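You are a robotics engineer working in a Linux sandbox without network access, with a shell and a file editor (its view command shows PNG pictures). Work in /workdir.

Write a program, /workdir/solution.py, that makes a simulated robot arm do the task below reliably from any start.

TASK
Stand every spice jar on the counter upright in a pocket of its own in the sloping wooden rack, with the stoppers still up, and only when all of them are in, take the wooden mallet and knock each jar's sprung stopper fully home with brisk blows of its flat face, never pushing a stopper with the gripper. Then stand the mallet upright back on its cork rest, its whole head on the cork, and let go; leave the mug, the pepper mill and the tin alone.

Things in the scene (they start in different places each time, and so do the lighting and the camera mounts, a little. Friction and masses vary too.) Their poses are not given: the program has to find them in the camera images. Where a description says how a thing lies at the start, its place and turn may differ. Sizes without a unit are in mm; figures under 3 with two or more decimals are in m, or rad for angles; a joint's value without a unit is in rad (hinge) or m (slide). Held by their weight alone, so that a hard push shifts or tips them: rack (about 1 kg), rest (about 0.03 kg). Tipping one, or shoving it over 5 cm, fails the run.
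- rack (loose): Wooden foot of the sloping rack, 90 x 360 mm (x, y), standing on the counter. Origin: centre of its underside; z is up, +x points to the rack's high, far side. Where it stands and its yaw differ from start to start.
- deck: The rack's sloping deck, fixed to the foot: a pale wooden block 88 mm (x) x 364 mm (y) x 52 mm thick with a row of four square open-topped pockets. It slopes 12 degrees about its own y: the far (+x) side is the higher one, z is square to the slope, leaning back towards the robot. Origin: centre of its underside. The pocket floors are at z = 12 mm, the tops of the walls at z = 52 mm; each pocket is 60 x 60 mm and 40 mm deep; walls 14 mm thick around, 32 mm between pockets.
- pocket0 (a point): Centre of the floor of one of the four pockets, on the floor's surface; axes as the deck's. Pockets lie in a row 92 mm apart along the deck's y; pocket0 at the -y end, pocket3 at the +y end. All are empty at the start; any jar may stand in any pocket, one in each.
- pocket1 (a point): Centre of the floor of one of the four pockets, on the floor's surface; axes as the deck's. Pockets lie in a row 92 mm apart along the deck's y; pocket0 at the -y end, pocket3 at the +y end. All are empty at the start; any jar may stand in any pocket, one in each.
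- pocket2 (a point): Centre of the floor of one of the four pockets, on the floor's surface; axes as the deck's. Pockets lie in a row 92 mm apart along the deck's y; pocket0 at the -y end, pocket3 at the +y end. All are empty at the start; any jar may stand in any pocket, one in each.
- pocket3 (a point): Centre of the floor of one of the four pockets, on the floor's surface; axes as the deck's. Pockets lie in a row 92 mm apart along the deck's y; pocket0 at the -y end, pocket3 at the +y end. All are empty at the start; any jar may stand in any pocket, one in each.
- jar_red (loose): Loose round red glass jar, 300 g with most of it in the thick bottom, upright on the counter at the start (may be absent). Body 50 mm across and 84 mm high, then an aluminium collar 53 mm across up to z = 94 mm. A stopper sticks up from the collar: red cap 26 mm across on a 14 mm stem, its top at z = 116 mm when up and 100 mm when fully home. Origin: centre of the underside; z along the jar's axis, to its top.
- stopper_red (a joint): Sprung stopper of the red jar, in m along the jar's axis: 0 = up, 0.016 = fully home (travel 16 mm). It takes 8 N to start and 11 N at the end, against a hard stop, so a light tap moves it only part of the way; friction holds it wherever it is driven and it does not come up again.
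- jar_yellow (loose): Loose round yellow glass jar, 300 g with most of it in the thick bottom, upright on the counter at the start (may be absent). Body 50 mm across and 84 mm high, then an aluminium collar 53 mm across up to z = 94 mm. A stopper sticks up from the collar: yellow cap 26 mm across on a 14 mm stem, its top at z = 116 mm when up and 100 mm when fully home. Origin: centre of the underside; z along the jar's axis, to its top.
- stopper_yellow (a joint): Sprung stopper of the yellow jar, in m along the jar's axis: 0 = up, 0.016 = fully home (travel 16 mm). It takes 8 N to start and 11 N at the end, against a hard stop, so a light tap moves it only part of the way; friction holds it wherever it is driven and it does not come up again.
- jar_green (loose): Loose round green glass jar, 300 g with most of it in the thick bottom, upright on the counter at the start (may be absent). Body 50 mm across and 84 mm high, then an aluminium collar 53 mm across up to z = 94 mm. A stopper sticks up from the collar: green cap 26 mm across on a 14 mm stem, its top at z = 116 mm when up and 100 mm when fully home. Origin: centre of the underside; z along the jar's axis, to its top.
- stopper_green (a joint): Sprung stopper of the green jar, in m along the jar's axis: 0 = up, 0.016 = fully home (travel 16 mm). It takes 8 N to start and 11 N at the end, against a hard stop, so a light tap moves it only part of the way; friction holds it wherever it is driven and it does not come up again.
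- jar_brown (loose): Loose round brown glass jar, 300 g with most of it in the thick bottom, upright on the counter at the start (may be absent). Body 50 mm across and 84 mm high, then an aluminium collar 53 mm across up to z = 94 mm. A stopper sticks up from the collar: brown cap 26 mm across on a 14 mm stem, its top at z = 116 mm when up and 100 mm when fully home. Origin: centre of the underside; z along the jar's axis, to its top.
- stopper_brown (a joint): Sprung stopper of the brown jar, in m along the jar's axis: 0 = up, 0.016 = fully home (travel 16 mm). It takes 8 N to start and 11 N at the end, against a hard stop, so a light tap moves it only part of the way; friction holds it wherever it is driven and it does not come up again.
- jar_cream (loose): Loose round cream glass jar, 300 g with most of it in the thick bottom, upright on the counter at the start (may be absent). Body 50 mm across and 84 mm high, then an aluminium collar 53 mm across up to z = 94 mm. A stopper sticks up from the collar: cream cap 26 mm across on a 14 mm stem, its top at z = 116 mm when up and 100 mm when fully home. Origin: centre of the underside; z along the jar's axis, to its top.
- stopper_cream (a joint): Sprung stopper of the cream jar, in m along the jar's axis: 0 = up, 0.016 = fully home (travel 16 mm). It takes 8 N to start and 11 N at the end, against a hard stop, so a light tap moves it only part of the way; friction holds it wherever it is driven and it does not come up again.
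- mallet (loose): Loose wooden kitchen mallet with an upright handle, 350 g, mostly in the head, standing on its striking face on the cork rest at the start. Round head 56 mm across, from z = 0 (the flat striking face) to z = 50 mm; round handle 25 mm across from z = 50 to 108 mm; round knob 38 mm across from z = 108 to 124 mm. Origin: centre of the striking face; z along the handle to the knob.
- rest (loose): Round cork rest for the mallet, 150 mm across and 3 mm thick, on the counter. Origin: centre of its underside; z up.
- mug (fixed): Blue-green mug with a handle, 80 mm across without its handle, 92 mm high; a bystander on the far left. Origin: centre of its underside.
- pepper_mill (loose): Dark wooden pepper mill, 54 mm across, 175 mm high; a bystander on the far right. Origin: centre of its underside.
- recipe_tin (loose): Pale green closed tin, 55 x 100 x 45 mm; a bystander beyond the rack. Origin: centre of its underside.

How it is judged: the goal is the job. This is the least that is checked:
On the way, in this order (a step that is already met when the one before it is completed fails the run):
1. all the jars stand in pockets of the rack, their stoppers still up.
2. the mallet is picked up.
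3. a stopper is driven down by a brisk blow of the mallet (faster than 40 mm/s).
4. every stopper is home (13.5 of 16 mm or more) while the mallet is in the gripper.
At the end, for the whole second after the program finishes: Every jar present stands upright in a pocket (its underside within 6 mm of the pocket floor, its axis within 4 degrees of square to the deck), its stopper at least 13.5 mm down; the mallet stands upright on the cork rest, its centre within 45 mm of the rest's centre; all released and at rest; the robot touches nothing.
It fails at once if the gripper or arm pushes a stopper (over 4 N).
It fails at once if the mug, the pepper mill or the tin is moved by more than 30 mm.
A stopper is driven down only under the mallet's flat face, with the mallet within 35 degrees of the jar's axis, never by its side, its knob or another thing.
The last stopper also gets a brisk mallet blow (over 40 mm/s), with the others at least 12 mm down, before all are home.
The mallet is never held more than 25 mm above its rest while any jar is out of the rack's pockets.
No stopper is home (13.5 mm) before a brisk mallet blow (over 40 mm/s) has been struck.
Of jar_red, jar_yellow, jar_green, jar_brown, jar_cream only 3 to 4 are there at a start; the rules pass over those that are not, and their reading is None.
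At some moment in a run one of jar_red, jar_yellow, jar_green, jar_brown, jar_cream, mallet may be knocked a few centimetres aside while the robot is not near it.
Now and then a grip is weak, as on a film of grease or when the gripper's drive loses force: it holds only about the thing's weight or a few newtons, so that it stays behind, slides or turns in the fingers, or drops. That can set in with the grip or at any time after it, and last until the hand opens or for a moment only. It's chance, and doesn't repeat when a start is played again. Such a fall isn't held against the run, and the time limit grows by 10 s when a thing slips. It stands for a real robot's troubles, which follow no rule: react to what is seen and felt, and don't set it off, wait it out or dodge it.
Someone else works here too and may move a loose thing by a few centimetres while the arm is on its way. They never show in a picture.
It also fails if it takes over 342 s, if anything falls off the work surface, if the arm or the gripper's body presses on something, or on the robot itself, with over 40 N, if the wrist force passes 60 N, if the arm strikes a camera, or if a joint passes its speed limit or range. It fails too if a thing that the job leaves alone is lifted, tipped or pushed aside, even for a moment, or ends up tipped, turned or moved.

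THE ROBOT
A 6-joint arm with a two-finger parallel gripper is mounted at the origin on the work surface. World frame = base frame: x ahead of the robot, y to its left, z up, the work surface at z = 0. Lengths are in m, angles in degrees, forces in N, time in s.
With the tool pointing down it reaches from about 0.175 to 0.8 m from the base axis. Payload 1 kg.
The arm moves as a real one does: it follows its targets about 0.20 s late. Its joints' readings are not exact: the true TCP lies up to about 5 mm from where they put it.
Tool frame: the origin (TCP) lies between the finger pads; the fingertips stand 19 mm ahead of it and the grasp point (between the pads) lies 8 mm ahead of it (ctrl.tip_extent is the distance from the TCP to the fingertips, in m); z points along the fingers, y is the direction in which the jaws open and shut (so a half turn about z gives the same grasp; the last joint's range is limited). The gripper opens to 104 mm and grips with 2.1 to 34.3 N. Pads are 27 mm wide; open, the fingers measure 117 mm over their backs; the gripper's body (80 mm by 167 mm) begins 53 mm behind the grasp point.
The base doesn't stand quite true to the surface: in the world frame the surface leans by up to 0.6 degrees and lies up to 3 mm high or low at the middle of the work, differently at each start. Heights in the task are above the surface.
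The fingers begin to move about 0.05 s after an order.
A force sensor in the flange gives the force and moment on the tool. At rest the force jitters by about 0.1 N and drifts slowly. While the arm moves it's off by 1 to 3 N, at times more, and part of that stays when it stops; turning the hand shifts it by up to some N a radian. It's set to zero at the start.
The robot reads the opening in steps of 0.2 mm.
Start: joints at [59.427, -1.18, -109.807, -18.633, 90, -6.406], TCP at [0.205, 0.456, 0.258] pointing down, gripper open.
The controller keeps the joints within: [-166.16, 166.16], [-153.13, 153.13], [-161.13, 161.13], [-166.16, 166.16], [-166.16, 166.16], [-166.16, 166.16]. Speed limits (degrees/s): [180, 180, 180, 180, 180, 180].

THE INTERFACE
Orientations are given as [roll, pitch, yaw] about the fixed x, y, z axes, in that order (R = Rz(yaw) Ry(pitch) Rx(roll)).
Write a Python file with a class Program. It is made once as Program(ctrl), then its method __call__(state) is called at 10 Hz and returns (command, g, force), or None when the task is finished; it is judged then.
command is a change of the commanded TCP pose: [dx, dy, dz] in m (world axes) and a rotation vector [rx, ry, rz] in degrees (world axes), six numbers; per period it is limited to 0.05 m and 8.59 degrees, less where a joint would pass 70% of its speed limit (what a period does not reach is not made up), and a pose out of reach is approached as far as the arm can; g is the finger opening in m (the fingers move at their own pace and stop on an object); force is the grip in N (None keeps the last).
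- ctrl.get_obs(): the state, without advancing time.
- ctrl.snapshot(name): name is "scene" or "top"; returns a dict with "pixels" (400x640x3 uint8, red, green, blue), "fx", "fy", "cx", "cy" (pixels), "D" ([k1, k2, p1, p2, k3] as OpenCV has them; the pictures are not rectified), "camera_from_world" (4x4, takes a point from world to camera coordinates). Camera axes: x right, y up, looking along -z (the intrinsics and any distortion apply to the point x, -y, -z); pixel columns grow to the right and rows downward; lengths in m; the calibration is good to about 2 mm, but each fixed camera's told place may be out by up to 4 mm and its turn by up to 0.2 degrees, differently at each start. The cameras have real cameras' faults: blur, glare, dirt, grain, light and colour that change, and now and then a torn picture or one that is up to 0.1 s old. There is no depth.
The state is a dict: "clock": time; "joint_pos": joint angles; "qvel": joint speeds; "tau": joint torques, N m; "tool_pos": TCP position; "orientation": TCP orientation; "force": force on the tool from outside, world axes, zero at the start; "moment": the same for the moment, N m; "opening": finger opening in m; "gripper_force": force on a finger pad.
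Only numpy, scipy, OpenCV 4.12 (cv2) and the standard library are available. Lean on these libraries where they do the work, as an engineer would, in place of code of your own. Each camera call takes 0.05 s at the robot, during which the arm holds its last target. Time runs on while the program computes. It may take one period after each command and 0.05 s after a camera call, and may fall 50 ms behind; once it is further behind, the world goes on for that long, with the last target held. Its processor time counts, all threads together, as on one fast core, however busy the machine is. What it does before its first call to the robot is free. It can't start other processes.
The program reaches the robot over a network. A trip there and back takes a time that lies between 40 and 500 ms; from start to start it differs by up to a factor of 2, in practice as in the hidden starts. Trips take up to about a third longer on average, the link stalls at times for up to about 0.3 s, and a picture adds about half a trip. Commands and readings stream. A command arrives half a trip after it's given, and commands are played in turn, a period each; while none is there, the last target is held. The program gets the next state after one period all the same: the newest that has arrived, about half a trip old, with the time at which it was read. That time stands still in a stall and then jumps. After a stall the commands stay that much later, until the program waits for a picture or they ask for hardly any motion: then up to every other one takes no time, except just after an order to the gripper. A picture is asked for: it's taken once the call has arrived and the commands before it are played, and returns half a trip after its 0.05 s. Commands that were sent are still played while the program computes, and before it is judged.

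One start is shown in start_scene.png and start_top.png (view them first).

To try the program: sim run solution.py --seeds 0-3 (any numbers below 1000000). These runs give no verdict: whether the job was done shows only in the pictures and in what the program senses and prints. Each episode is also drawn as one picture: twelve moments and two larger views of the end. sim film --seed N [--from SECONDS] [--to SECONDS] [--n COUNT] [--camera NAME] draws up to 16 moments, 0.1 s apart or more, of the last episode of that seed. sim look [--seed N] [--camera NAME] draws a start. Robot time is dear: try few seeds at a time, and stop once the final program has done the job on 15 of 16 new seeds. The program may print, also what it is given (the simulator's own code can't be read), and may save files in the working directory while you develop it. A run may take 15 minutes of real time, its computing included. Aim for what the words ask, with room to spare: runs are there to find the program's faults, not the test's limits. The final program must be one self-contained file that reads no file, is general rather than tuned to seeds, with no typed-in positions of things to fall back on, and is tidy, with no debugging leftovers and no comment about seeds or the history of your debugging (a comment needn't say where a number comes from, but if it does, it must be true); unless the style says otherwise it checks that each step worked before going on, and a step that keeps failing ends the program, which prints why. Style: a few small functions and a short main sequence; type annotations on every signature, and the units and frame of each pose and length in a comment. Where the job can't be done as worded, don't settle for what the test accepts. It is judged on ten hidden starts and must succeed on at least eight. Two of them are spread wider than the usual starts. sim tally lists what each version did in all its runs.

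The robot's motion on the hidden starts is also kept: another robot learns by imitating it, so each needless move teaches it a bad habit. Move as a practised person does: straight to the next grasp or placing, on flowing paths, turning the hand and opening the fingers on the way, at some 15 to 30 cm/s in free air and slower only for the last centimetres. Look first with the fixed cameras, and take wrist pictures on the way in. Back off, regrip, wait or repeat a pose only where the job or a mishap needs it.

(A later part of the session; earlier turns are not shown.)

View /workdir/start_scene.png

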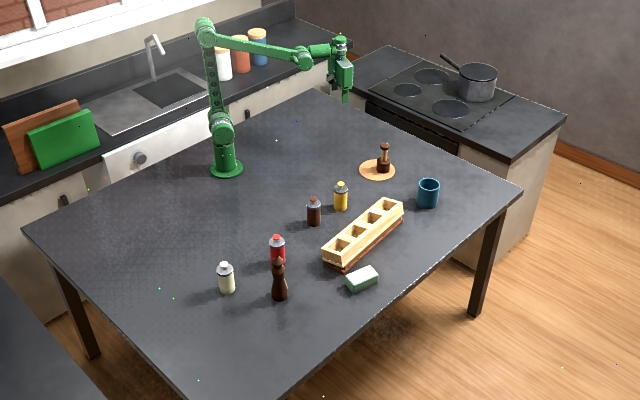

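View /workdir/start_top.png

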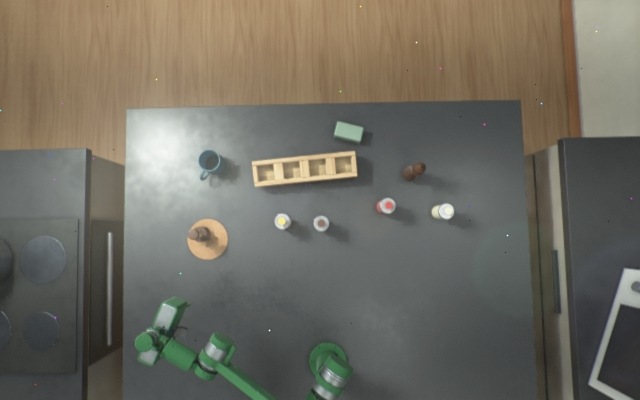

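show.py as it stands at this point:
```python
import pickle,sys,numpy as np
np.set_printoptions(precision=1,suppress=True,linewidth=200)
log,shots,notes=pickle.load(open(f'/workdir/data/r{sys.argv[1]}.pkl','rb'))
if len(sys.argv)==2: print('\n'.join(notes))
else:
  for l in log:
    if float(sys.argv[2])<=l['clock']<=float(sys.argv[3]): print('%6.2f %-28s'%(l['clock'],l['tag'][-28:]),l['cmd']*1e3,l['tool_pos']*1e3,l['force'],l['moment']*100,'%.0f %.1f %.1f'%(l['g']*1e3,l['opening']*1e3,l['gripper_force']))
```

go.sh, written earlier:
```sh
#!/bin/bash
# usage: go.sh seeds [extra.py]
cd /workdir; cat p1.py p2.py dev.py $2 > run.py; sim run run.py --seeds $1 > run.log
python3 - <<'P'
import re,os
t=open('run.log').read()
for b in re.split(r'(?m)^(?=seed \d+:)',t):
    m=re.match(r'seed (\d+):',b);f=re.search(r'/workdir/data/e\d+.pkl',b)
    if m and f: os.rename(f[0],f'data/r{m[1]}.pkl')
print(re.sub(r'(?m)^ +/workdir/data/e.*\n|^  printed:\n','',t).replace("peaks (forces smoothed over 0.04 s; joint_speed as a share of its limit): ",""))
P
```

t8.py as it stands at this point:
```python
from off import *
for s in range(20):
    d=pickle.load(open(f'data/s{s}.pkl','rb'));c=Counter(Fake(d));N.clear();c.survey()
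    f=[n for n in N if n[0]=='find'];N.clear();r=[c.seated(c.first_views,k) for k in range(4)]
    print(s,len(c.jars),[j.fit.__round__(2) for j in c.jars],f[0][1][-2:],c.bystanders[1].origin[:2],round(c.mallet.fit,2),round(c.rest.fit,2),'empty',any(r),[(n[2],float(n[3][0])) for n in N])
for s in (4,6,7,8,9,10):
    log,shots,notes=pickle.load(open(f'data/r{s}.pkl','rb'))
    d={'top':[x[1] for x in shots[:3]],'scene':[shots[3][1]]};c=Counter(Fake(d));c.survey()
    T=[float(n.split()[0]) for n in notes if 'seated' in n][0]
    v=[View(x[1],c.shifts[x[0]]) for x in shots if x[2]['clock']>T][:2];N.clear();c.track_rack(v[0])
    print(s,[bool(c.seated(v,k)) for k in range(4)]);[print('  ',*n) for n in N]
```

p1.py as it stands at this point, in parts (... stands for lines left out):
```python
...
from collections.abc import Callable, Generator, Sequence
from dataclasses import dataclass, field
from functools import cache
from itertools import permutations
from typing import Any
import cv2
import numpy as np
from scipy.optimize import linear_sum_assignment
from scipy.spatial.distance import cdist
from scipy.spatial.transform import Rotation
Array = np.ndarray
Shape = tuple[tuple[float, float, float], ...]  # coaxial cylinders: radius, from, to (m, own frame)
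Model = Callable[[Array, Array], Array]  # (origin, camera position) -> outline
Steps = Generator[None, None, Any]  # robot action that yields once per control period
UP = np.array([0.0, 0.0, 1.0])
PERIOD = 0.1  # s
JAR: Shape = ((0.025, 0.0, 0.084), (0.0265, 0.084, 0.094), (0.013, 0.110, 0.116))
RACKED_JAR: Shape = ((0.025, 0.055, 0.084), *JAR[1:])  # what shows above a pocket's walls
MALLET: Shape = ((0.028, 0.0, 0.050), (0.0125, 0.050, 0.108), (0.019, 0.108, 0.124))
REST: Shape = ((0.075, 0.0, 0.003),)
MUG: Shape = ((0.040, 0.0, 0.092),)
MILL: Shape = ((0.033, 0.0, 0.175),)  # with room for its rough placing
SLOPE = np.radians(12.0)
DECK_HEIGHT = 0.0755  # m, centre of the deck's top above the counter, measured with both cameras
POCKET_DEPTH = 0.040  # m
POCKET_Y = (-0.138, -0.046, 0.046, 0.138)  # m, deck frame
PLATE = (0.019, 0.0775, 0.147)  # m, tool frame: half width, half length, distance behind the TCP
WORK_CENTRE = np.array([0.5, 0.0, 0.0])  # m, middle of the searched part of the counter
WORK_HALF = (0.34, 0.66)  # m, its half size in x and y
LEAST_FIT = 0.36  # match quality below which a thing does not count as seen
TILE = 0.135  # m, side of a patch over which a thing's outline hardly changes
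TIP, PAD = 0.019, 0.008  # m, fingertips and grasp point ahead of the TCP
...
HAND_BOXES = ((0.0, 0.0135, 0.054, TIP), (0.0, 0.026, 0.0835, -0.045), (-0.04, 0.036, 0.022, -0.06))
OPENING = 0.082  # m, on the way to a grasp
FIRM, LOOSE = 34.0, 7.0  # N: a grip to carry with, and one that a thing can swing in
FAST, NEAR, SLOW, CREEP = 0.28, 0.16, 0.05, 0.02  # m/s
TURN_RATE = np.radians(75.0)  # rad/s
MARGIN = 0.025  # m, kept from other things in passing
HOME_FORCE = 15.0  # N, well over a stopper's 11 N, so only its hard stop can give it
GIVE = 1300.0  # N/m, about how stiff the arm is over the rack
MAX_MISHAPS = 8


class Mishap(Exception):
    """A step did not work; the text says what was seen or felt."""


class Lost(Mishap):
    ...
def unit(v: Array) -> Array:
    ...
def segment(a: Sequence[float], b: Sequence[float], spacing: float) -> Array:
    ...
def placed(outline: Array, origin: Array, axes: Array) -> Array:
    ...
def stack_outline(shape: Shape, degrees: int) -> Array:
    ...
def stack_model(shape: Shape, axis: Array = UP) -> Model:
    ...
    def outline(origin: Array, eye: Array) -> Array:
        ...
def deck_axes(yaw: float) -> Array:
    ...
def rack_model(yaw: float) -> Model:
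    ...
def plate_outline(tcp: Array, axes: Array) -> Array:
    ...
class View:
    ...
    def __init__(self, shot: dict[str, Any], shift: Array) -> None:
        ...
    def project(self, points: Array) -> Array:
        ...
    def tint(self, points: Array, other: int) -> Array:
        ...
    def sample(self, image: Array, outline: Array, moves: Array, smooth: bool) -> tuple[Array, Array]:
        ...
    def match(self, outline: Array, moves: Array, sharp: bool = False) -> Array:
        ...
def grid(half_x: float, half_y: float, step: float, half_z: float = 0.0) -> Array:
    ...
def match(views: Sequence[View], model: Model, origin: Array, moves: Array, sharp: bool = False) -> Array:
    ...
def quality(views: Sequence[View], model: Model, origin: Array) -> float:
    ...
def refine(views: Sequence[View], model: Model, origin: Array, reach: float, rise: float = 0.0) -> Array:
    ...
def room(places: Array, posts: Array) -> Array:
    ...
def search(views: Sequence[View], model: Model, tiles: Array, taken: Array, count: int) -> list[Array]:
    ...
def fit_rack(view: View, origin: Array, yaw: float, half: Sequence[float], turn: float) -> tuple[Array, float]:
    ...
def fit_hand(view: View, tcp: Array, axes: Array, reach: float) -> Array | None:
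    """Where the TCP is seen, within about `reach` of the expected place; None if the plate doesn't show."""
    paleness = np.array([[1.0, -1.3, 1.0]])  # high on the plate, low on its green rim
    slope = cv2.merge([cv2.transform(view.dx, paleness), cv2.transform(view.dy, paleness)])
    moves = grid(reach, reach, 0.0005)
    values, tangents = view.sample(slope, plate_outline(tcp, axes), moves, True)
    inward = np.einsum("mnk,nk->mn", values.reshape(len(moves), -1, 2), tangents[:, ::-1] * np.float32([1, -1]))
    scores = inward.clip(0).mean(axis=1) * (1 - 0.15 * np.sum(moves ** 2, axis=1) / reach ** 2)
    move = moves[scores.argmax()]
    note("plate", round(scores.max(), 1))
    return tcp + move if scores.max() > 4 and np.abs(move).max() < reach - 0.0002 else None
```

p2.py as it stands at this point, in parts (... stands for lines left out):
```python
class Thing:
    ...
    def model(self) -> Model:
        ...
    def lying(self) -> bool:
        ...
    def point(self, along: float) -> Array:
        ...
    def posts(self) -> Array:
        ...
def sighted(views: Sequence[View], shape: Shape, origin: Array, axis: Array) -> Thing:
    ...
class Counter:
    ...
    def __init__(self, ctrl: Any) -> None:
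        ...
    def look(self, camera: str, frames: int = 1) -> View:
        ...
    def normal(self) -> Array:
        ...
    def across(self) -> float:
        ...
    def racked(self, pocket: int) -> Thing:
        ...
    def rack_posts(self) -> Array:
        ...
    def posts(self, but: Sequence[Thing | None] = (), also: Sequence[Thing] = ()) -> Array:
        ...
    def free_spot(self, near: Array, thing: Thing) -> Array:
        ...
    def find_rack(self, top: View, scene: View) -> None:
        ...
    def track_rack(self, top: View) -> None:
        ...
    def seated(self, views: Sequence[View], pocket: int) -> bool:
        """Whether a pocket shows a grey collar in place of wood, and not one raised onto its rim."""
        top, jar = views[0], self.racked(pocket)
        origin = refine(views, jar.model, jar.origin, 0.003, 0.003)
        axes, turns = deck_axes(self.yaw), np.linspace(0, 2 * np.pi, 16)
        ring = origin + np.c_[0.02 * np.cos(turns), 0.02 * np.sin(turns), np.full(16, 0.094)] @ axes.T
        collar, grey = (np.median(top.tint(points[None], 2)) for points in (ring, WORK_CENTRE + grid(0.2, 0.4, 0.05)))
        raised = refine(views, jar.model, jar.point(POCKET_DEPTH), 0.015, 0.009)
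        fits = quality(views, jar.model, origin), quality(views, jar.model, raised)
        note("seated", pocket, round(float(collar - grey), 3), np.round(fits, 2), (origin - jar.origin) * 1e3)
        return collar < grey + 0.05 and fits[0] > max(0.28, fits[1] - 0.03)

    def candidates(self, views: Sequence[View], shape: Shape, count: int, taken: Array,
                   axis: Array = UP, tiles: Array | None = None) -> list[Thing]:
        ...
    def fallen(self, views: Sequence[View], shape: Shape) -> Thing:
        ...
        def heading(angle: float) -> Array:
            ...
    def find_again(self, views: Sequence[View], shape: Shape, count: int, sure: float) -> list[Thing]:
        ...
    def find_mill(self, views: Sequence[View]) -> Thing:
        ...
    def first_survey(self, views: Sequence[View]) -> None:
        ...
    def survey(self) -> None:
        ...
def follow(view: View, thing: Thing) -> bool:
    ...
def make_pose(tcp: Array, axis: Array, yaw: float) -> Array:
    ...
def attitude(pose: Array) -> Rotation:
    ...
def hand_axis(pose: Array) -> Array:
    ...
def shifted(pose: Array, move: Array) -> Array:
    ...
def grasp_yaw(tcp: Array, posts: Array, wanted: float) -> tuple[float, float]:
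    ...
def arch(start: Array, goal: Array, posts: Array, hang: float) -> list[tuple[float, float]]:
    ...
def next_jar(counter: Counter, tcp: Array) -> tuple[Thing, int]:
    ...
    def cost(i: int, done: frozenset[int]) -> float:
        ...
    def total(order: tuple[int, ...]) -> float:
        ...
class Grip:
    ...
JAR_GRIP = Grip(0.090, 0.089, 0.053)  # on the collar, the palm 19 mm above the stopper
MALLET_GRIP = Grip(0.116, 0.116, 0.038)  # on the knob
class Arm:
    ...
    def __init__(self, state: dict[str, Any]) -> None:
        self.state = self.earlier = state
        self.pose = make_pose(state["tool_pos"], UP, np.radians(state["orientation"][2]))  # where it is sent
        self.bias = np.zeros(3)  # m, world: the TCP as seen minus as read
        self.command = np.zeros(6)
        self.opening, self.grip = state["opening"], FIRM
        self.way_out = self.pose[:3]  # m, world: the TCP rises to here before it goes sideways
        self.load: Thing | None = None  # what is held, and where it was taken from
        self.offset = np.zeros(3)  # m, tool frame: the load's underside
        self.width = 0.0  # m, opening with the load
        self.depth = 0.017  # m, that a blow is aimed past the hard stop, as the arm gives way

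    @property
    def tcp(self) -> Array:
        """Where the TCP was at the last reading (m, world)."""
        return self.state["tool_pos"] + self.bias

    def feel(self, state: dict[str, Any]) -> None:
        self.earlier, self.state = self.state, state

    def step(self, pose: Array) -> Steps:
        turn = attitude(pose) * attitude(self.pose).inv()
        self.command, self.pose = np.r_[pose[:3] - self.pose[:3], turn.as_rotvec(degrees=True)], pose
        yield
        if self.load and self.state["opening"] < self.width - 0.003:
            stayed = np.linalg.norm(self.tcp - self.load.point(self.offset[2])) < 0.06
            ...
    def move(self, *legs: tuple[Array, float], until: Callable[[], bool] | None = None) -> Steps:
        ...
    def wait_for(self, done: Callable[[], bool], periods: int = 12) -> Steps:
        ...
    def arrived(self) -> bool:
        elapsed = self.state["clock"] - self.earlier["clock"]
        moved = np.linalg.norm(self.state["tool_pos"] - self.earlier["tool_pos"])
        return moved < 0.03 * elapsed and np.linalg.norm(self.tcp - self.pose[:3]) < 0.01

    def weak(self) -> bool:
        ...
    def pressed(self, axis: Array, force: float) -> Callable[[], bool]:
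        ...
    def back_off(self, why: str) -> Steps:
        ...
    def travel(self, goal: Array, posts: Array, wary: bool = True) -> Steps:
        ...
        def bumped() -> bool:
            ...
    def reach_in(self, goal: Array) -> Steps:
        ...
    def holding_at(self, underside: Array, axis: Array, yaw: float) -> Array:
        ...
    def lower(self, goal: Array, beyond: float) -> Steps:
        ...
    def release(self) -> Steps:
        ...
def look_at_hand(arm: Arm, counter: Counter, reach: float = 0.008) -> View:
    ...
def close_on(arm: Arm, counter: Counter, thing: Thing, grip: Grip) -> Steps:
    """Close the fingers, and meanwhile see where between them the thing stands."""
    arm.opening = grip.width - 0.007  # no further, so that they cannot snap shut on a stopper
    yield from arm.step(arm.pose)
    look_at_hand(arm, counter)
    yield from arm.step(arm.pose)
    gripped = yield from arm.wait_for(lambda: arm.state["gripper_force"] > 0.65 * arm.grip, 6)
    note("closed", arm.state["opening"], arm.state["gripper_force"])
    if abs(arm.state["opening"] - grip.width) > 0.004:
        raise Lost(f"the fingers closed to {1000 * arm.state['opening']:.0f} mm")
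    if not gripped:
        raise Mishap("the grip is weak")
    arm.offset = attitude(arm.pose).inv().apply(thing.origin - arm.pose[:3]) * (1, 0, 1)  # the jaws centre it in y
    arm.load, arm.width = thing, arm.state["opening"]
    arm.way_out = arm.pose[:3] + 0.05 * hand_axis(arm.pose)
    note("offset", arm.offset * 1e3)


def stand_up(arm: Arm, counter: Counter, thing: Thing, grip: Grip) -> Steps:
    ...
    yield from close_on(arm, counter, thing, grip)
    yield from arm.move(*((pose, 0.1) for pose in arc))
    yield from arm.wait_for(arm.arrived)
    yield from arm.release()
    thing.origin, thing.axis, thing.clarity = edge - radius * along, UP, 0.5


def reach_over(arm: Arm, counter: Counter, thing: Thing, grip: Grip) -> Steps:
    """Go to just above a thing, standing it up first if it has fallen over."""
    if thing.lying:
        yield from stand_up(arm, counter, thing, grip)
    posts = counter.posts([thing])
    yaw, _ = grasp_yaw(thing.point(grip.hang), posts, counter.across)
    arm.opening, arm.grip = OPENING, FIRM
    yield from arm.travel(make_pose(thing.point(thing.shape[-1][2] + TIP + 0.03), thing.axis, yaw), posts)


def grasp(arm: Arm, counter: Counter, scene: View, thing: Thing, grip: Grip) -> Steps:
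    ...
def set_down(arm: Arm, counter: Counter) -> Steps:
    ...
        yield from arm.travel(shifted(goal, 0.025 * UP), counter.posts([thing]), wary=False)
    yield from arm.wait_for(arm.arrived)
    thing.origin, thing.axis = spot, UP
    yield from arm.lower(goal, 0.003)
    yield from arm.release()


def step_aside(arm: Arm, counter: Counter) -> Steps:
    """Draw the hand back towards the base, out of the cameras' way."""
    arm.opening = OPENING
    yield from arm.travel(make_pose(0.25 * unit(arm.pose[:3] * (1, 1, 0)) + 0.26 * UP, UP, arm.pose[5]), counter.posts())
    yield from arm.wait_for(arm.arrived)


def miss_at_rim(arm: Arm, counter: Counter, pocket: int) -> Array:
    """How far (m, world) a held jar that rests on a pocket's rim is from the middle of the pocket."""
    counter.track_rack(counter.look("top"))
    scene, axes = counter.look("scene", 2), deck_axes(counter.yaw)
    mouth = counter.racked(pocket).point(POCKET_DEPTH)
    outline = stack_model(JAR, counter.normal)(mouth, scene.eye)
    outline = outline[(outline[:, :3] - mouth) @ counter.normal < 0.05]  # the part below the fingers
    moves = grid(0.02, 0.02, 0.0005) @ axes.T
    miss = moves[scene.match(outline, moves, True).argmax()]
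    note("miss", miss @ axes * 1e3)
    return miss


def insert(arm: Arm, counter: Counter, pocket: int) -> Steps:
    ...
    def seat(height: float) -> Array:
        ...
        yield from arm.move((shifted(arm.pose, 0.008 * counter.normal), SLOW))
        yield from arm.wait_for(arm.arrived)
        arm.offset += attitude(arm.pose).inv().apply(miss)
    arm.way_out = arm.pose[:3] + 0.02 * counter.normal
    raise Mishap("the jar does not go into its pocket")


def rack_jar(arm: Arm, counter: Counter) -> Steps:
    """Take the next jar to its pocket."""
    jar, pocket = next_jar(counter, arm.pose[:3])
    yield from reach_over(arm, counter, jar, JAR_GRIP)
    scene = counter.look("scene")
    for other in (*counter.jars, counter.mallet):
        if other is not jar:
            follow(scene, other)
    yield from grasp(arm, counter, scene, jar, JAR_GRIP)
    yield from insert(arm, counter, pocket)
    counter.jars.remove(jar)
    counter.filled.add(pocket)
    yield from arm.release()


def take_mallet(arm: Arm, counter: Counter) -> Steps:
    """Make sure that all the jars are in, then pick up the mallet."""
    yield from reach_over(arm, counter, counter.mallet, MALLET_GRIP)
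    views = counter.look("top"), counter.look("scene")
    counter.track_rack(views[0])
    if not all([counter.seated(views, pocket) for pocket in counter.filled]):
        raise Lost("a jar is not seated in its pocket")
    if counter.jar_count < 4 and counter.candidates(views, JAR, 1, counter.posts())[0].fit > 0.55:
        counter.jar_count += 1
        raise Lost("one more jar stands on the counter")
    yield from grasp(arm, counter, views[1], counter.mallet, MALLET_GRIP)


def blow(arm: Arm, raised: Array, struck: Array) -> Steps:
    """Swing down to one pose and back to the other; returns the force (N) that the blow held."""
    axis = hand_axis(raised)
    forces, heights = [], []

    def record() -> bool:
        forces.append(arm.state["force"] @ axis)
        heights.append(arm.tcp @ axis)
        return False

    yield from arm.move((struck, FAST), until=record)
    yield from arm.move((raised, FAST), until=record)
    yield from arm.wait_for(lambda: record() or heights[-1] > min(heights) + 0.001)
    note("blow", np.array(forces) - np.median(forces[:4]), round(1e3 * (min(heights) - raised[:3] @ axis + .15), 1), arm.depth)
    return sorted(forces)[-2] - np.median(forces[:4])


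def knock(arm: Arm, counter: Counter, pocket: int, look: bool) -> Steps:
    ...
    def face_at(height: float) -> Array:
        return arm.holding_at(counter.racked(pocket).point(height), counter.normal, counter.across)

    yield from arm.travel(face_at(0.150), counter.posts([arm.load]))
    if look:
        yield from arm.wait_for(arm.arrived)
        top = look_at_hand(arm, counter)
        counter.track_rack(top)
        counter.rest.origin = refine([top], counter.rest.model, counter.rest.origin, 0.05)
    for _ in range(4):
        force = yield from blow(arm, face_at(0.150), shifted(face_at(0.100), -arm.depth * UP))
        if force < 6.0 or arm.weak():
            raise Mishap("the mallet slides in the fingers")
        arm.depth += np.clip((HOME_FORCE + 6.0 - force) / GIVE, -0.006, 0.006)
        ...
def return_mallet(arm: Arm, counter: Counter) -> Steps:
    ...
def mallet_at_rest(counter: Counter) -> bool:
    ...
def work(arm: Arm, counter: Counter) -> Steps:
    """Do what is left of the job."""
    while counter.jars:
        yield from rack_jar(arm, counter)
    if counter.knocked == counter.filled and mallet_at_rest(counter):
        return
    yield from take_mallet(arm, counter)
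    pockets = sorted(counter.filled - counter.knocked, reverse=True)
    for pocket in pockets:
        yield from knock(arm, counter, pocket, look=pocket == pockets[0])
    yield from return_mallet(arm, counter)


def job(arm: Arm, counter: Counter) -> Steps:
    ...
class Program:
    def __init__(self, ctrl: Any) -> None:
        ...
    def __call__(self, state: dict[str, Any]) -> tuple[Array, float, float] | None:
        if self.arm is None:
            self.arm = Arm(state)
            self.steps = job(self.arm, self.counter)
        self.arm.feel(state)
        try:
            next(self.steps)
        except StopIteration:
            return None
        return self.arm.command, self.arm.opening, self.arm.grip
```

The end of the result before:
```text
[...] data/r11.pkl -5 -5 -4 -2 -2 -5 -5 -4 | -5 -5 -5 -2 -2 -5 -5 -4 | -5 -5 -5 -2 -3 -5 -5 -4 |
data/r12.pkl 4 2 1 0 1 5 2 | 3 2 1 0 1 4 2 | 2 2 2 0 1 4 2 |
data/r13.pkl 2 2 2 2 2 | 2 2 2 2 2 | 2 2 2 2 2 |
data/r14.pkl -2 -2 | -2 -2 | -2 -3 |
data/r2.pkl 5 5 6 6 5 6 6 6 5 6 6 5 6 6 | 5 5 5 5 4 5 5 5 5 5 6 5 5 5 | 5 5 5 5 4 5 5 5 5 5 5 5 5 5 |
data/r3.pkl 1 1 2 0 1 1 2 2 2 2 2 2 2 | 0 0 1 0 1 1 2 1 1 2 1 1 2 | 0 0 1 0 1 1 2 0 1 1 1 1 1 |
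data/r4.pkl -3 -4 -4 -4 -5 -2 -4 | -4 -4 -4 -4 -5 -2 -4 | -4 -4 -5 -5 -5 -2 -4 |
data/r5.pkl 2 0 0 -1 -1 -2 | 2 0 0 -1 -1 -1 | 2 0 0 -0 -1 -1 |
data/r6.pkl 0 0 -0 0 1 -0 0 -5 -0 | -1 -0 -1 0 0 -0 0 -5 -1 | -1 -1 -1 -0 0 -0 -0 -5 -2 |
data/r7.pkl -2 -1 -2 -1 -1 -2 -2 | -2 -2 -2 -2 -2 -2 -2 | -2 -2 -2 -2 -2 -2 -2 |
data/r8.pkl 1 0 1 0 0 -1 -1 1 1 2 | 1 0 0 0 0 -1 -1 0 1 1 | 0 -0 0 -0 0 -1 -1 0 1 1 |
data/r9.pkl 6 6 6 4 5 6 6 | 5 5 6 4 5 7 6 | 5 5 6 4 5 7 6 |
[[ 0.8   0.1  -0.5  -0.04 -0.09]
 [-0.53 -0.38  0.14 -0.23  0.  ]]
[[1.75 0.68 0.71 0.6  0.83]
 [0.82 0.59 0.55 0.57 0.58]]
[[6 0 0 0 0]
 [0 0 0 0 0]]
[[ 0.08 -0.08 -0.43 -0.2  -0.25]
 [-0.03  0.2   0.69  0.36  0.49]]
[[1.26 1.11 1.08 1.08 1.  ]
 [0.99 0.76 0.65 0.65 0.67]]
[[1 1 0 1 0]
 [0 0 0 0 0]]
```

```bash
cd /workdir; python3 - <<'E'
import pickle,numpy as np
np.set_printoptions(precision=3,suppress=True)
for s,T in((8,29.4),(9,3.3),(3,12.0),(13,3.2)):
    log,shots,notes=pickle.load(open(f'data/r{s}.pkl','rb'))
    l=min(log,key=lambda l:abs(l['clock']-T));g=[x for x in log if x['clock']>T and 'close_on' in x['tag']][0]
    sh=[x[2] for x in shots if x[2]['clock']>T-.5][0]
    print(s,l['tool_pos']-g['tool_pos'],'picture at',sh['clock'],sh['tool_pos']-g['tool_pos'],[n for n in notes if 'follow' in n and abs(float(n.split()[0])-T)<1.5][-1:])
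t=open('p1.py').read()
t=t.replace("-1.3, 1.0]])  # high on the plate, low on its green rim","-1.65, 1.0]])  # high on the plate, low on its green rim, little swayed by glints").replace("scores.max() > 4","scores.max() > 2.5")
t=t.replace("MAX_MISHAPS = 8","LEVER = 0.23  # m, from the force sensor to a held jar's underside\nMAX_MISHAPS = 10")
open('p1.py','w').write(t)
t=open('p2.py').read()
a=t.index("def miss_at_rim");b=t.index("def rack_jar")
t=t[:a]+'''def rim_side(arm: Arm, normal: Array) -> Array:
    """Direction (world) from a held jar's axis to the rim it has just met, by the moment at the wrist."""
    force, moment = (np.mean([state[key] for state in arm.history[-3:]], axis=0)
                     - np.mean([state[key] for state in arm.history[-10:-6]], axis=0) for key in ("force", "moment"))
    return unit(np.cross(normal, moment + LEVER * np.cross(normal, force)))


def insert(arm: Arm, counter: Counter, pocket: int) -> Steps:
    """Carry the held jar to a pocket and stand it on the floor there."""
    aim = -0.002 * deck_axes(counter.yaw)[:, 0]  # m, world: towards the low wall, as the jar strays outward

    def seat(height: float) -> Array:
        return arm.holding_at(counter.racked(pocket).point(height) + aim, counter.normal, counter.across)

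    yield from arm.travel(seat(POCKET_DEPTH + 0.018), counter.posts([arm.load]))
    yield from arm.wait_for(arm.arrived)
    counter.track_rack(look_at_hand(arm, counter))
    for _ in range(4):
        if (yield from arm.lower(seat(0.0), 0.009)) < POCKET_DEPTH - 0.012:
            return
        print("The jar met the rim of its pocket.")
        yield from arm.step(arm.pose)
        yield from arm.move((shifted(arm.pose, 0.001 * counter.normal), FAST), until=lambda: True)
        side = rim_side(arm, counter.normal)
        note("side", side)
        aim = aim - 0.005 * side
        yield from arm.move((shifted(arm.pose, 0.008 * counter.normal), SLOW), (seat(POCKET_DEPTH + 0.014), SLOW))
        yield from arm.wait_for(arm.arrived)
        counter.track_rack(counter.look("top"))
    arm.way_out = arm.pose[:3] + 0.01 * counter.normal
    raise Mishap("the jar does not go into its pocket")


'''.replace('''        yield from arm.step(arm.pose)
        yield from arm.move((shifted(arm.pose, 0.001 * counter.normal), FAST), until=lambda: True)
''','''        yield from arm.step(arm.pose)
''')+t[b:]
t=t.replace("        self.state = self.earlier = state\n","        self.history = [state, state]  # the readings so far\n")
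t=t.replace('''    def feel(self, state: dict[str, Any]) -> None:
        self.earlier, self.state = self.state, state

''','').replace('''    @property
    def tcp(''','''    @property
    def state(self) -> dict[str, Any]:
        return self.history[-1]

    @property
    def tcp(''').replace("self.earlier[","self.history[-2][").replace("self.arm.feel(state)","self.arm.history.append(state)")
t=t.replace("self.depth = 0.017","self.depth = 0.021").replace("return sorted(forces)[-2] - ","return max(forces) - ").replace("HOME_FORCE + 6.0 - force","HOME_FORCE + 8.0 - force")
a=t.index("        collar, grey = ");b=t.index("        raised = refine")
t=t[:a]+'''        bare = WORK_CENTRE + grid(0.2, 0.4, 0.05)
        now, empty = (np.median(view.tint(ring[None], 2)) - np.median(view.tint(bare[None], 2))
                      for view in (views[0], self.first_views[0]))
'''+t[b:]
t=t.replace("top, jar = views[0], self.racked(pocket)","jar = self.racked(pocket)").replace("round(float(collar - grey), 3)","round(float(now / empty), 2)").replace("return collar < grey + 0.05 and","return now < 0.6 * empty and")
t=t.replace('''    if not gripped:
        raise Mishap("the grip is weak")
    arm.offset''','''    arm.width = arm.state["opening"]
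    if not gripped:
        yield from arm.release()
        raise Mishap("the grip is weak")
    arm.offset''').replace('''    arm.load, arm.width = thing, arm.state["opening"]\n''','''    arm.load = thing\n''')
a=t.index("def reach_over");b=t.index("def step_aside")
t=t[:a]+'''def pick_up(arm: Arm, counter: Counter, thing: Thing, grip: Grip, check: Callable[[], View]) -> Steps:
    """Take a thing from above. `check` looks about on the way in and returns the scene camera's view."""
    if thing.lying:
        yield from stand_up(arm, counter, thing, grip)
    elif np.linalg.norm(arm.pose[:3] - thing.point(grip.hang)) < 0.008 and arm.state["gripper_force"] < 1.0:
        yield from close_on(arm, counter, thing, grip)  # the open fingers are still around it
        return
    posts = counter.posts([thing])
    yaw, _ = grasp_yaw(thing.point(grip.hang), posts, counter.across)
    arm.opening, arm.grip = OPENING, FIRM
    yield from arm.travel(make_pose(thing.point(thing.shape[-1][2] + TIP + 0.03), thing.axis, yaw), posts)
    if not follow(check(), thing) and np.linalg.norm(thing.origin - counter.doubted) > 0.005:
        counter.doubted = thing.origin
        raise Lost("the thing to grasp is not where it was")
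    yaw, _ = grasp_yaw(thing.point(grip.hang), counter.posts([thing]), yaw)
    goal = make_pose(thing.point(grip.hang), thing.axis, yaw)
    above = shifted(goal, ((arm.pose[:3] - goal[:3]) @ thing.axis) * thing.axis)
    if np.linalg.norm(above[:3] - arm.pose[:3]) > 0.008 or abs(yaw - arm.pose[5]) > 0.2:
        yield from arm.move((above, NEAR))
    yield from arm.reach_in(goal)
    yield from close_on(arm, counter, thing, grip)


def set_down(arm: Arm, counter: Counter) -> Steps:
    """Stand the load on the nearest clear place, to take it anew."""
    thing = arm.load
    underside = arm.pose[:3] + attitude(arm.pose).apply(arm.offset)
    carried_off = np.linalg.norm((underside - thing.origin)[:2]) > 0.03 or thing.origin[2] > 0.02
    spot = counter.free_spot(underside, thing) if carried_off else thing.origin
    goal = arm.holding_at(spot, UP, arm.pose[5])
    if underside[2] > spot[2] + 0.03:
        arm.way_out = arm.pose[:3]
        yield from arm.travel(shifted(goal, 0.02 * UP), counter.posts([thing]), wary=False)
    thing.origin, thing.axis = spot, UP
    yield from arm.lower(goal, 0.04 if carried_off and thing is counter.mallet else 0.002)  # a blow may have driven it up
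    yield from arm.release()


'''+t[b:]
a=t.index("def rack_jar");b=t.index("def blow(")
t=t[:a]+'''def rack_jar(arm: Arm, counter: Counter) -> Steps:
    """Take the next jar to its pocket."""
    def check() -> View:
        scene = counter.look("scene")
        for other in (*counter.jars, counter.mallet):
            if other is not jar:
                follow(scene, other)
        return scene

    jar, pocket = next_jar(counter, arm.pose[:3])
    yield from pick_up(arm, counter, jar, JAR_GRIP, check)
    yield from insert(arm, counter, pocket)
    counter.jars.remove(jar)
    counter.filled.add(pocket)
    yield from arm.release()


def check_racked(counter: Counter) -> View:
    """Make sure that every jar is in a pocket; returns the scene camera's view."""
    views = counter.look("top"), counter.look("scene")
    counter.track_rack(views[0])
    if not all([counter.seated(views, pocket) for pocket in counter.filled]):
        raise Lost("a jar is not seated in its pocket")
    if counter.jar_count < 4 and counter.candidates(views, JAR, 1, counter.posts())[0].fit > 0.55:
        counter.jar_count += 1
        raise Lost("one more jar stands on the counter")
    return views[1]


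'''+t[b:]
t=t.replace("yield from take_mallet(arm, counter)","yield from pick_up(arm, counter, counter.mallet, MALLET_GRIP, lambda: check_racked(counter))")
t=t.replace(' and arm.state["gripper_force"] < 1.0:',' and arm.opening == OPENING:')
open('p2.py','w').write(t)
E
grep -h plate <(for s in 0 1 2 3; do python3 show.py $s; done) | awk '{print $3}' | sort -n | head -3
cat > drop.py <<'E'

DROPS={'n':0}
_step=Arm.step
def step(self,pose):
    tag=[]; g=PROG[0].steps
    if self.load is not None and self.grip==FIRM and not self.load.lying:
        d=np.linalg.norm((self.tcp-self.load.origin)[:2]); key='m' if self.load.shape is MALLET else 'j'
        if d>{'m':.12,'j':.07}[key] and DROPS.get(key,0)<{'m':1,'j':2}[key]:
            DROPS[key]=DROPS.get(key,0)+1; print('DROP',key,self.state['clock'],self.tcp)
            o=self.opening; self.opening=self.width+.004
            yield from _step(self,pose); yield from _step(self,pose); self.opening=o; self.dropped=True
            return
    yield from _step(self,pose)
Arm.step=step
PROG=[]
B2=Program
class Program(B2):
    def __init__(s,c): B2.__init__(s,c); PROG.append(s)
E
./go.sh 20-23 drop.py;  for s in 20 21 22 23; do echo "== $s"; python3 show.py $s | grep -E 'fallen|find|False|side|follow|closed' | cut -c1-270; done
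```

```text
8 [0.021 0.097 0.082] picture at 29.85 [-0.009 -0.006  0.075] ['29.6 follow (0.025, 0.0, 0.084) 0.75 0.09 0.72 [10.   13.33  0.  ]']
9 [-0.036  0.079  0.089] picture at 3.775 [0.015 0.013 0.074] ['3.6 follow (0.025, 0.0, 0.084) 0.59 -0.14 0.62 [-19.33  -9.67   0.  ]']
3 [0.077 0.115 0.093] picture at 12.6 [0.004 0.004 0.075] ['12.4 follow (0.025, 0.0, 0.084) 0.69 0.17 0.69 [-11.    21.33   0.  ]']
13 [-0.09   0.213  0.108] picture at 4.0333 [0.01  0.032 0.075] ['3.9 follow 3 0.46 -0.04 0.63 [-16.   -26.34   0.  ]']
5.9
7.8
8.3
seed 20: ran (85.7 s, 19.76 s of it while the program computed)
  {'wrist_N': 9.67, 'joint_speed': 0.45}; upsets: ['rack was moved 26 mm at 5.9 s']
    DROP j 5.9667 [0.534 0.14  0.168]
    Mishap at 6.2 s: the grip has gone weak.
    DROP j 6.1667 [0.584 0.127 0.181]
    Mishap at 6.6 s: the load slipped out of the fingers.
    Mishap at 8.6 s: only 3 jars are to be seen.
    Mishap at 22.5 s: the thing to grasp is not where it was.
    DROP m 67.3917 [0.574 0.217 0.26 ]
    Mishap at 67.6 s: the grip has gone weak.
    Mishap at 67.8 s: the load slipped out of the fingers.
    Mishap at 69.8 s: the mallet or its rest is not to be seen.
    Mishap at 73.5 s: the mallet or its rest is not to be seen.
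    Mishap at 77.2 s: the mallet or its rest is not to be seen.
    Mishap at 80.9 s: the mallet or its rest is not to be seen.
    Giving up after 10 mishaps.
seed 21: ran (101.52 s, 11.99 s of it while the program computed)
  {'wrist_N': 19.74, 'joint_speed': 0.46}; upsets: ['jar_red knocked at 44.7 s']
    DROP j 6.1667 [0.565 0.121 0.178]
    Mishap at 6.4 s: the grip has gone weak.
    DROP j 6.3667 [0.596 0.111 0.182]
    Mishap at 6.8 s: the load slipped out of the fingers.
    Mishap at 19.1 s: the thing to grasp is not where it was.
    Mishap at 31.0 s: the thing to grasp is not where it was.
    Mishap at 52.6 s: the load slipped out of the fingers.
    The jar met the rim of its pocket.
    DROP m 73.5917 [0.542 0.244 0.246]
    Mishap at 73.8 s: the grip has gone weak.
    Mishap at 74.0 s: the load slipped out of the fingers.
    Done: the jars are racked, their stoppers home, and the mallet is on its rest.
seed 22: ran (89.07 s, 22.58 s of it while the program computed)
  {'wrist_N': 11.19, 'joint_speed': 0.53}
    DROP j 6.6917 [0.577 0.137 0.179]
    DROP j 6.9 [0.617 0.15  0.182]
    Mishap at 7.6 s: the load slipped out of the fingers.
    Mishap at 27.2 s: the thing to grasp is not where it was.
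    DROP m 61.7667 [0.585 0.283 0.249]
    Mishap at 62.0 s: the grip has gone weak.
    Mishap at 62.3 s: the load slipped out of the fingers.
    Mishap at 64.5 s: the mallet or its rest is not to be seen.
    Mishap at 68.5 s: the mallet or its rest is not to be seen.
    Mishap at 72.5 s: the mallet or its rest is not to be seen.
    Mishap at 76.4 s: the mallet or its rest is not to be seen.
    Mishap at 80.4 s: the mallet or its rest is not to be seen.
    Mishap at 84.3 s: the mallet or its rest is not to be seen.
    Giving up after 10 mishaps.
seed 23: stopped at 79.23 s: the arm or the gripper's body pressed on something with over 40 N (arm upper on table_c0) (79.23 s, 16.21 s of it while the program computed)
  {'wrist_N': 14.22, 'joint_speed': 0.58}; upsets: ['jar_red was moved 27 mm at 3.0 s', 'jar_cream knocked at 36.4 s']
    DROP j 6.0833 [0.562 0.201 0.18 ]
    Mishap at 6.3 s: the grip has gone weak.
    DROP j 6.2833 [0.591 0.21  0.183]
    Mishap at 6.7 s: the load slipped out of the fingers.
    Mishap at 16.0 s: the fingers closed to 46 mm.
    Mishap at 17.9 s: only 3 jars are to be seen.
    Mishap at 28.2 s: the fingers closed to 46 mm.
    Mishap at 30.1 s: only 3 jars are to be seen.
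    Mishap at 33.6 s: only 3 jars are to be seen.
    The jar met the rim of its pocket.
    The jar met the rim of its pocket.
    The jar met the rim of its pocket.
    The jar met the rim of its pocket.
    Mishap at 58.2 s: the jar does not go into its pocket.
    The jar met the rim of its pocket.
    The jar met the rim of its pocket.
    The jar met the rim of its pocket.
    The jar met the rim of its pocket.
    Mishap at 77.8 s: the jar does not go into its pocket.
seed 20 drawn, picture: /workdir/pics/film_53_20.png
seed 21 drawn, picture: /workdir/pics/film_53_21.png
seed 22 drawn, picture: /workdir/pics/film_53_22.png
seed 23 drawn, picture: /workdir/pics/film_53_23.png
4 run

== 20
0.0 find [(0.77, 2), (0.77, -2), (0.75, -2), (0.68, 3), (0.3, 2)]
5.0 closed 0.052204999999999994 34.00045260088518
8.6 find (0.025, 0.0, 0.084) [(0.77, array([ 0.474, -0.074,  0.002])), (0.76, array([ 0.414, -0.131, -0.001])), (0.67, array([ 0.424, -0.35 ,  0.003])), (0.25, array([0.566, 0.293, 0.005]))]
8.6 fallen Thing(shape=((0.025, 0.0, 0.084), (0.0265, 0.084, 0.094), (0.013, 0.11, 0.116)), origin=array([0.451, 0.11 , 0.025]), axis=array([0.998, 0.07 , 0.   ]), fit=0.35829946398735046, clarity=0.33856698870658875)
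8.6 find (0.028, 0.0, 0.05) [(0.47, array([0.525, 0.344, 0.   ]))]
12.1 find (0.025, 0.0, 0.084) [(0.77, array([ 0.473, -0.074,  0.001])), (0.75, array([ 0.414, -0.131, -0.001])), (0.68, array([ 0.424, -0.35 ,  0.003])), (0.24, array([0.518, 0.113, 0.006]))]
12.1 fallen Thing(shape=((0.025, 0.0, 0.084), (0.0265, 0.084, 0.094), (0.013, 0.11, 0.116)), origin=array([0.451, 0.11 , 0.025]), axis=array([0.998, 0.07 , 0.   ]), fit=0.3651924729347229, clarity=0.3380405008792877)
12.1 find (0.028, 0.0, 0.05) [(0.47, array([0.525, 0.344, 0.   ]))]
18.4 closed 0.049447 6.997678801417351
22.5 follow (0.025, 0.0, 0.084) 0.5 0.11 0.21 [ 54.   -63.99   0.  ]
24.2 find (0.025, 0.0, 0.084) [(0.77, array([ 0.473, -0.074,  0.001])), (0.76, array([ 0.415, -0.131, -0.001])), (0.69, array([ 0.424, -0.35 ,  0.003])), (0.24, array([0.412, 0.103, 0.007]))]
24.2 fallen Thing(shape=((0.025, 0.0, 0.084), (0.0265, 0.084, 0.094), (0.013, 0.11, 0.116)), origin=array([0.432, 0.103, 0.029]), axis=array([-0.999, -0.035,  0.   ]), fit=0.40946298837661743, clarity=0.5004084706306458)
24.2 find (0.028, 0.0, 0.05) [(0.46, array([0.526, 0.343, 0.001]))]
30.5 closed 0.052795999999999996 6.999991089105606
36.5 closed 0.052204999999999994 33.999849564861506
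43.3 closed 0.052204999999999994 34.000249839155
50.3 closed 0.052204999999999994 33.995271020103246
57.8 closed 0.052204999999999994 34.00002658367157
66.1 closed 0.037232999999999995 33.95810594782233
69.8 find (0.025, 0.0, 0.084) []
69.8 find (0.028, 0.0, 0.05) [(0.26, array([ 0.235,  0.057, -0.005]))]
69.8 fallen Thing(shape=((0.028, 0.0, 0.05), (0.0125, 0.05, 0.108), (0.019, 0.108, 0.124)), origin=array([ 0.667, -0.127,  0.075]), axis=array([-0.333, -0.132,  0.933]), fit=0.29360389709472656, clarity=0.08996176719665527)
73.5 find (0.025, 0.0, 0.084) []
73.5 find (0.028, 0.0, 0.05) [(0.28, array([0.237, 0.056, 0.   ]))]
73.5 fallen Thing(shape=((0.028, 0.0, 0.05), (0.0125, 0.05, 0.108), (0.019, 0.108, 0.124)), origin=array([ 0.658, -0.123,  0.077]), axis=array([-0.183, -0.214,  0.96 ]), fit=0.29885435104370117, clarity=0.068964883685112)
77.2 find (0.025, 0.0, 0.084) []
77.2 find (0.028, 0.0, 0.05) [(0.28, array([ 0.235,  0.056, -0.004]))]
77.2 fallen Thing(shape=((0.028, 0.0, 0.05), (0.0125, 0.05, 0.108), (0.019, 0.108, 0.124)), origin=array([ 0.667, -0.126,  0.076]), axis=array([-0.329, -0.144,  0.933]), fit=0.28685489296913147, clarity=0.0931481271982193)
80.9 find (0.025, 0.0, 0.084) []
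80.9 find (0.028, 0.0, 0.05) [(0.28, array([ 0.235,  0.056, -0.004]))]
80.9 fallen Thing(shape=((0.028, 0.0, 0.05), (0.0125, 0.05, 0.108), (0.019, 0.108, 0.124)), origin=array([ 0.665, -0.125,  0.076]), axis=array([-0.323, -0.155,  0.933]), fit=0.2869005799293518, clarity=0.08359966427087784)
== 21
0.0 find [(0.78, 3), (0.74, 2), (0.73, -2), (0.28, -8), (0.26, 2)]
5.1 closed 0.052204999999999994 33.99681458249688
8.7 find (0.025, 0.0, 0.084) [(0.78, array([ 0.509, -0.427,  0.003])), (0.74, array([ 0.556, -0.315,  0.003])), (0.28, array([ 0.489,  0.286, -0.008]))]
8.7 fallen Thing(shape=((0.025, 0.0, 0.084), (0.0265, 0.084, 0.094), (0.013, 0.11, 0.116)), origin=array([0.417, 0.131, 0.026]), axis=array([ 0.974, -0.225,  0.   ]), fit=0.4308396577835083, clarity=0.4669646620750427)
8.7 find (0.028, 0.0, 0.05) [(0.54, array([0.486, 0.373, 0.002]))]
15.0 closed 0.049053 7.006981875747442
19.1 follow (0.025, 0.0, 0.084) 0.5 -0.01 0.1 [-33.66  50.01   0.  ]
20.7 find (0.025, 0.0, 0.084) [(0.78, array([ 0.509, -0.427,  0.003])), (0.74, array([ 0.555, -0.315,  0.002])), (0.22, array([0.467, 0.101, 0.007]))]
20.7 fallen Thing(shape=((0.025, 0.0, 0.084), (0.0265, 0.084, 0.094), (0.013, 0.11, 0.116)), origin=array([0.402, 0.106, 0.024]), axis=array([ 0.999, -0.035,  0.   ]), fit=0.4316660165786743, clarity=0.46686285734176636)
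20.7 find (0.028, 0.0, 0.05) [(0.55, array([0.486, 0.373, 0.002]))]
27.0 closed 0.049644 7.003581672906876
31.0 follow (0.025, 0.0, 0.084) 0.5 0.06 0.15 [-20.67 -30.67   0.  ]
32.5 find (0.025, 0.0, 0.084) [(0.78, array([ 0.509, -0.427,  0.003])), (0.74, array([ 0.556, -0.315,  0.003])), (0.28, array([ 0.489,  0.286, -0.008]))]
32.5 fallen Thing(shape=((0.025, 0.0, 0.084), (0.0265, 0.084, 0.094), (0.013, 0.11, 0.116)), origin=array([0.38 , 0.108, 0.026]), axis=array([-1.,  0.,  0.]), fit=0.4225738048553467, clarity=0.4904271364212036)
32.5 find (0.028, 0.0, 0.05) [(0.54, array([0.486, 0.373, 0.002]))]
38.6 closed 0.052795999999999996 6.9999463856220245
44.2 closed 0.052204999999999994 34.00501750409603
50.4 follow (0.025, 0.0, 0.084) 0.67 0.04 0.65 [ 35.33 -16.     0.  ]
52.0 closed 0.052204999999999994 34.00009830482304
54.5 closed 0.052204999999999994 33.99971980601549
57.6 side [0.5   0.863 0.073]
63.9 closed 0.052204999999999994 33.99998995475471
72.3 closed 0.037232999999999995 33.92850240692496
76.0 find (0.025, 0.0, 0.084) []
76.0 find (0.028, 0.0, 0.05) [(0.27, array([0.223, 0.059, 0.006]))]
76.0 fallen Thing(shape=((0.028, 0.0, 0.05), (0.0125, 0.05, 0.108), (0.019, 0.108, 0.124)), origin=array([0.521, 0.111, 0.029]), axis=array([-0.07 , -0.998,  0.   ]), fit=0.35875311493873596, clarity=0.4316926598548889)
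82.6 closed 0.037823999999999997 6.999849379062653
86.1 follow (0.028, 0.0, 0.05) 0.5 0.33 0.47 [ 5.67 -1.67  0.  ]
88.1 closed 0.037232999999999995 33.9176033064723
100.0 follow (0.028, 0.0, 0.05) 0.47 0.28 0.52 [2.33 8.   0.  ]
== 22
0.0 find [(0.81, 3), (0.75, 2), (0.7, 2), (0.69, 4), (0.41, 5)]
5.5 closed 0.052204999999999994 33.99967594072223
9.8 find (0.025, 0.0, 0.084) [(0.81, array([ 0.552, -0.248,  0.004])), (0.76, array([ 0.461, -0.334,  0.004])), (0.72, array([ 0.452, -0.094,  0.002])), (0.23, array([0.81 , 0.021, 0.006]))]
9.8 fallen Thing(shape=((0.025, 0.0, 0.084), (0.0265, 0.084, 0.094), (0.013, 0.11, 0.116)), origin=array([0.569, 0.146, 0.024]), axis=array([-0.995, -0.105,  0.   ]), fit=0.4397698938846588, clarity=0.5148875117301941)
9.8 find (0.028, 0.0, 0.05) [(0.53, array([0.546, 0.409, 0.002]))]
16.3 closed 0.052204999999999994 34.000696213915944
24.2 closed 0.052795999999999996 7.000092789530754
27.2 follow (0.025, 0.0, 0.084) 0.5 0.14 0.32 [ 22.33 -23.67   0.  ]
29.5 find (0.025, 0.0, 0.084) [(0.79, array([ 0.551, -0.248,  0.003])), (0.75, array([ 0.461, -0.334,  0.004])), (0.43, array([0.596, 0.147, 0.002]))]
29.5 fallen Thing(shape=((0.025, 0.0, 0.084), (0.0265, 0.084, 0.094), (0.013, 0.11, 0.116)), origin=array([0.595, 0.156, 0.061]), axis=array([-0.056, -0.157,  0.986]), fit=0.4216901361942291, clarity=0.046916790306568146)
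29.5 find (0.028, 0.0, 0.05) [(0.53, array([0.546, 0.409, 0.002]))]
36.7 closed 0.052204999999999994 33.99995829211548
44.7 closed 0.052204999999999994 34.00001829955727
52.8 closed 0.052204999999999994 34.00001049041748
60.5 closed 0.03743 34.003557935357094
64.5 find (0.025, 0.0, 0.084) []
64.5 find (0.028, 0.0, 0.05) [(0.27, array([0.234, 0.11 , 0.001]))]
64.5 fallen Thing(shape=((0.028, 0.0, 0.05), (0.0125, 0.05, 0.108), (0.019, 0.108, 0.124)), origin=array([0.604, 0.238, 0.028]), axis=array([-0.966,  0.259,  0.   ]), fit=0.258267343044281, clarity=0.2337827831506729)
68.5 find (0.025, 0.0, 0.084) []
68.5 find (0.028, 0.0, 0.05) [(0.27, array([0.234, 0.109, 0.001]))]
68.5 fallen Thing(shape=((0.028, 0.0, 0.05), (0.0125, 0.05, 0.108), (0.019, 0.108, 0.124)), origin=array([0.604, 0.238, 0.028]), axis=array([-0.966,  0.259,  0.   ]), fit=0.2631499171257019, clarity=0.23602667450904846)
72.5 find (0.025, 0.0, 0.084) []
72.5 find (0.028, 0.0, 0.05) [(0.26, array([0.235, 0.109, 0.005]))]
72.5 fallen Thing(shape=((0.028, 0.0, 0.05), (0.0125, 0.05, 0.108), (0.019, 0.108, 0.124)), origin=array([0.604, 0.238, 0.028]), axis=array([-0.966,  0.259,  0.   ]), fit=0.267398476600647, clarity=0.23752006888389587)
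76.4 find (0.025, 0.0, 0.084) []
76.4 find (0.028, 0.0, 0.05) [(0.28, array([0.234, 0.109, 0.001]))]
76.4 fallen Thing(shape=((0.028, 0.0, 0.05), (0.0125, 0.05, 0.108), (0.019, 0.108, 0.124)), origin=array([0.604, 0.238, 0.028]), axis=array([-0.966,  0.259,  0.   ]), fit=0.2619580626487732, clarity=0.2378886491060257)
80.4 find (0.025, 0.0, 0.084) []
80.4 find (0.028, 0.0, 0.05) [(0.28, array([0.234, 0.109, 0.004]))]
80.4 fallen Thing(shape=((0.028, 0.0, 0.05), (0.0125, 0.05, 0.108), (0.019, 0.108, 0.124)), origin=array([0.604, 0.238, 0.028]), axis=array([-0.966,  0.259,  0.   ]), fit=0.2590070366859436, clarity=0.23578396439552307)
84.3 find (0.025, 0.0, 0.084) []
84.3 find (0.028, 0.0, 0.05) [(0.28, array([0.234, 0.109, 0.001]))]
84.3 fallen Thing(shape=((0.028, 0.0, 0.05), (0.0125, 0.05, 0.108), (0.019, 0.108, 0.124)), origin=array([0.605, 0.238, 0.029]), axis=array([-0.966,  0.259,  0.   ]), fit=0.2585791349411011, clarity=0.23589706420898438)
== 23
Traceback (most recent call last):
  File "/workdir/show.py", line 3, in <module>
    log,shots,notes=pickle.load(open(f'/workdir/data/r{sys.argv[1]}.pkl','rb'))
                                ~~~~^^^^^^^^^^^^^^^^^^^^^^^^^^^^^^^^^^^^^^^^^^
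FileNotFoundError: [Errno 2] No such file or directory: '/workdir/data/r23.pkl'
```

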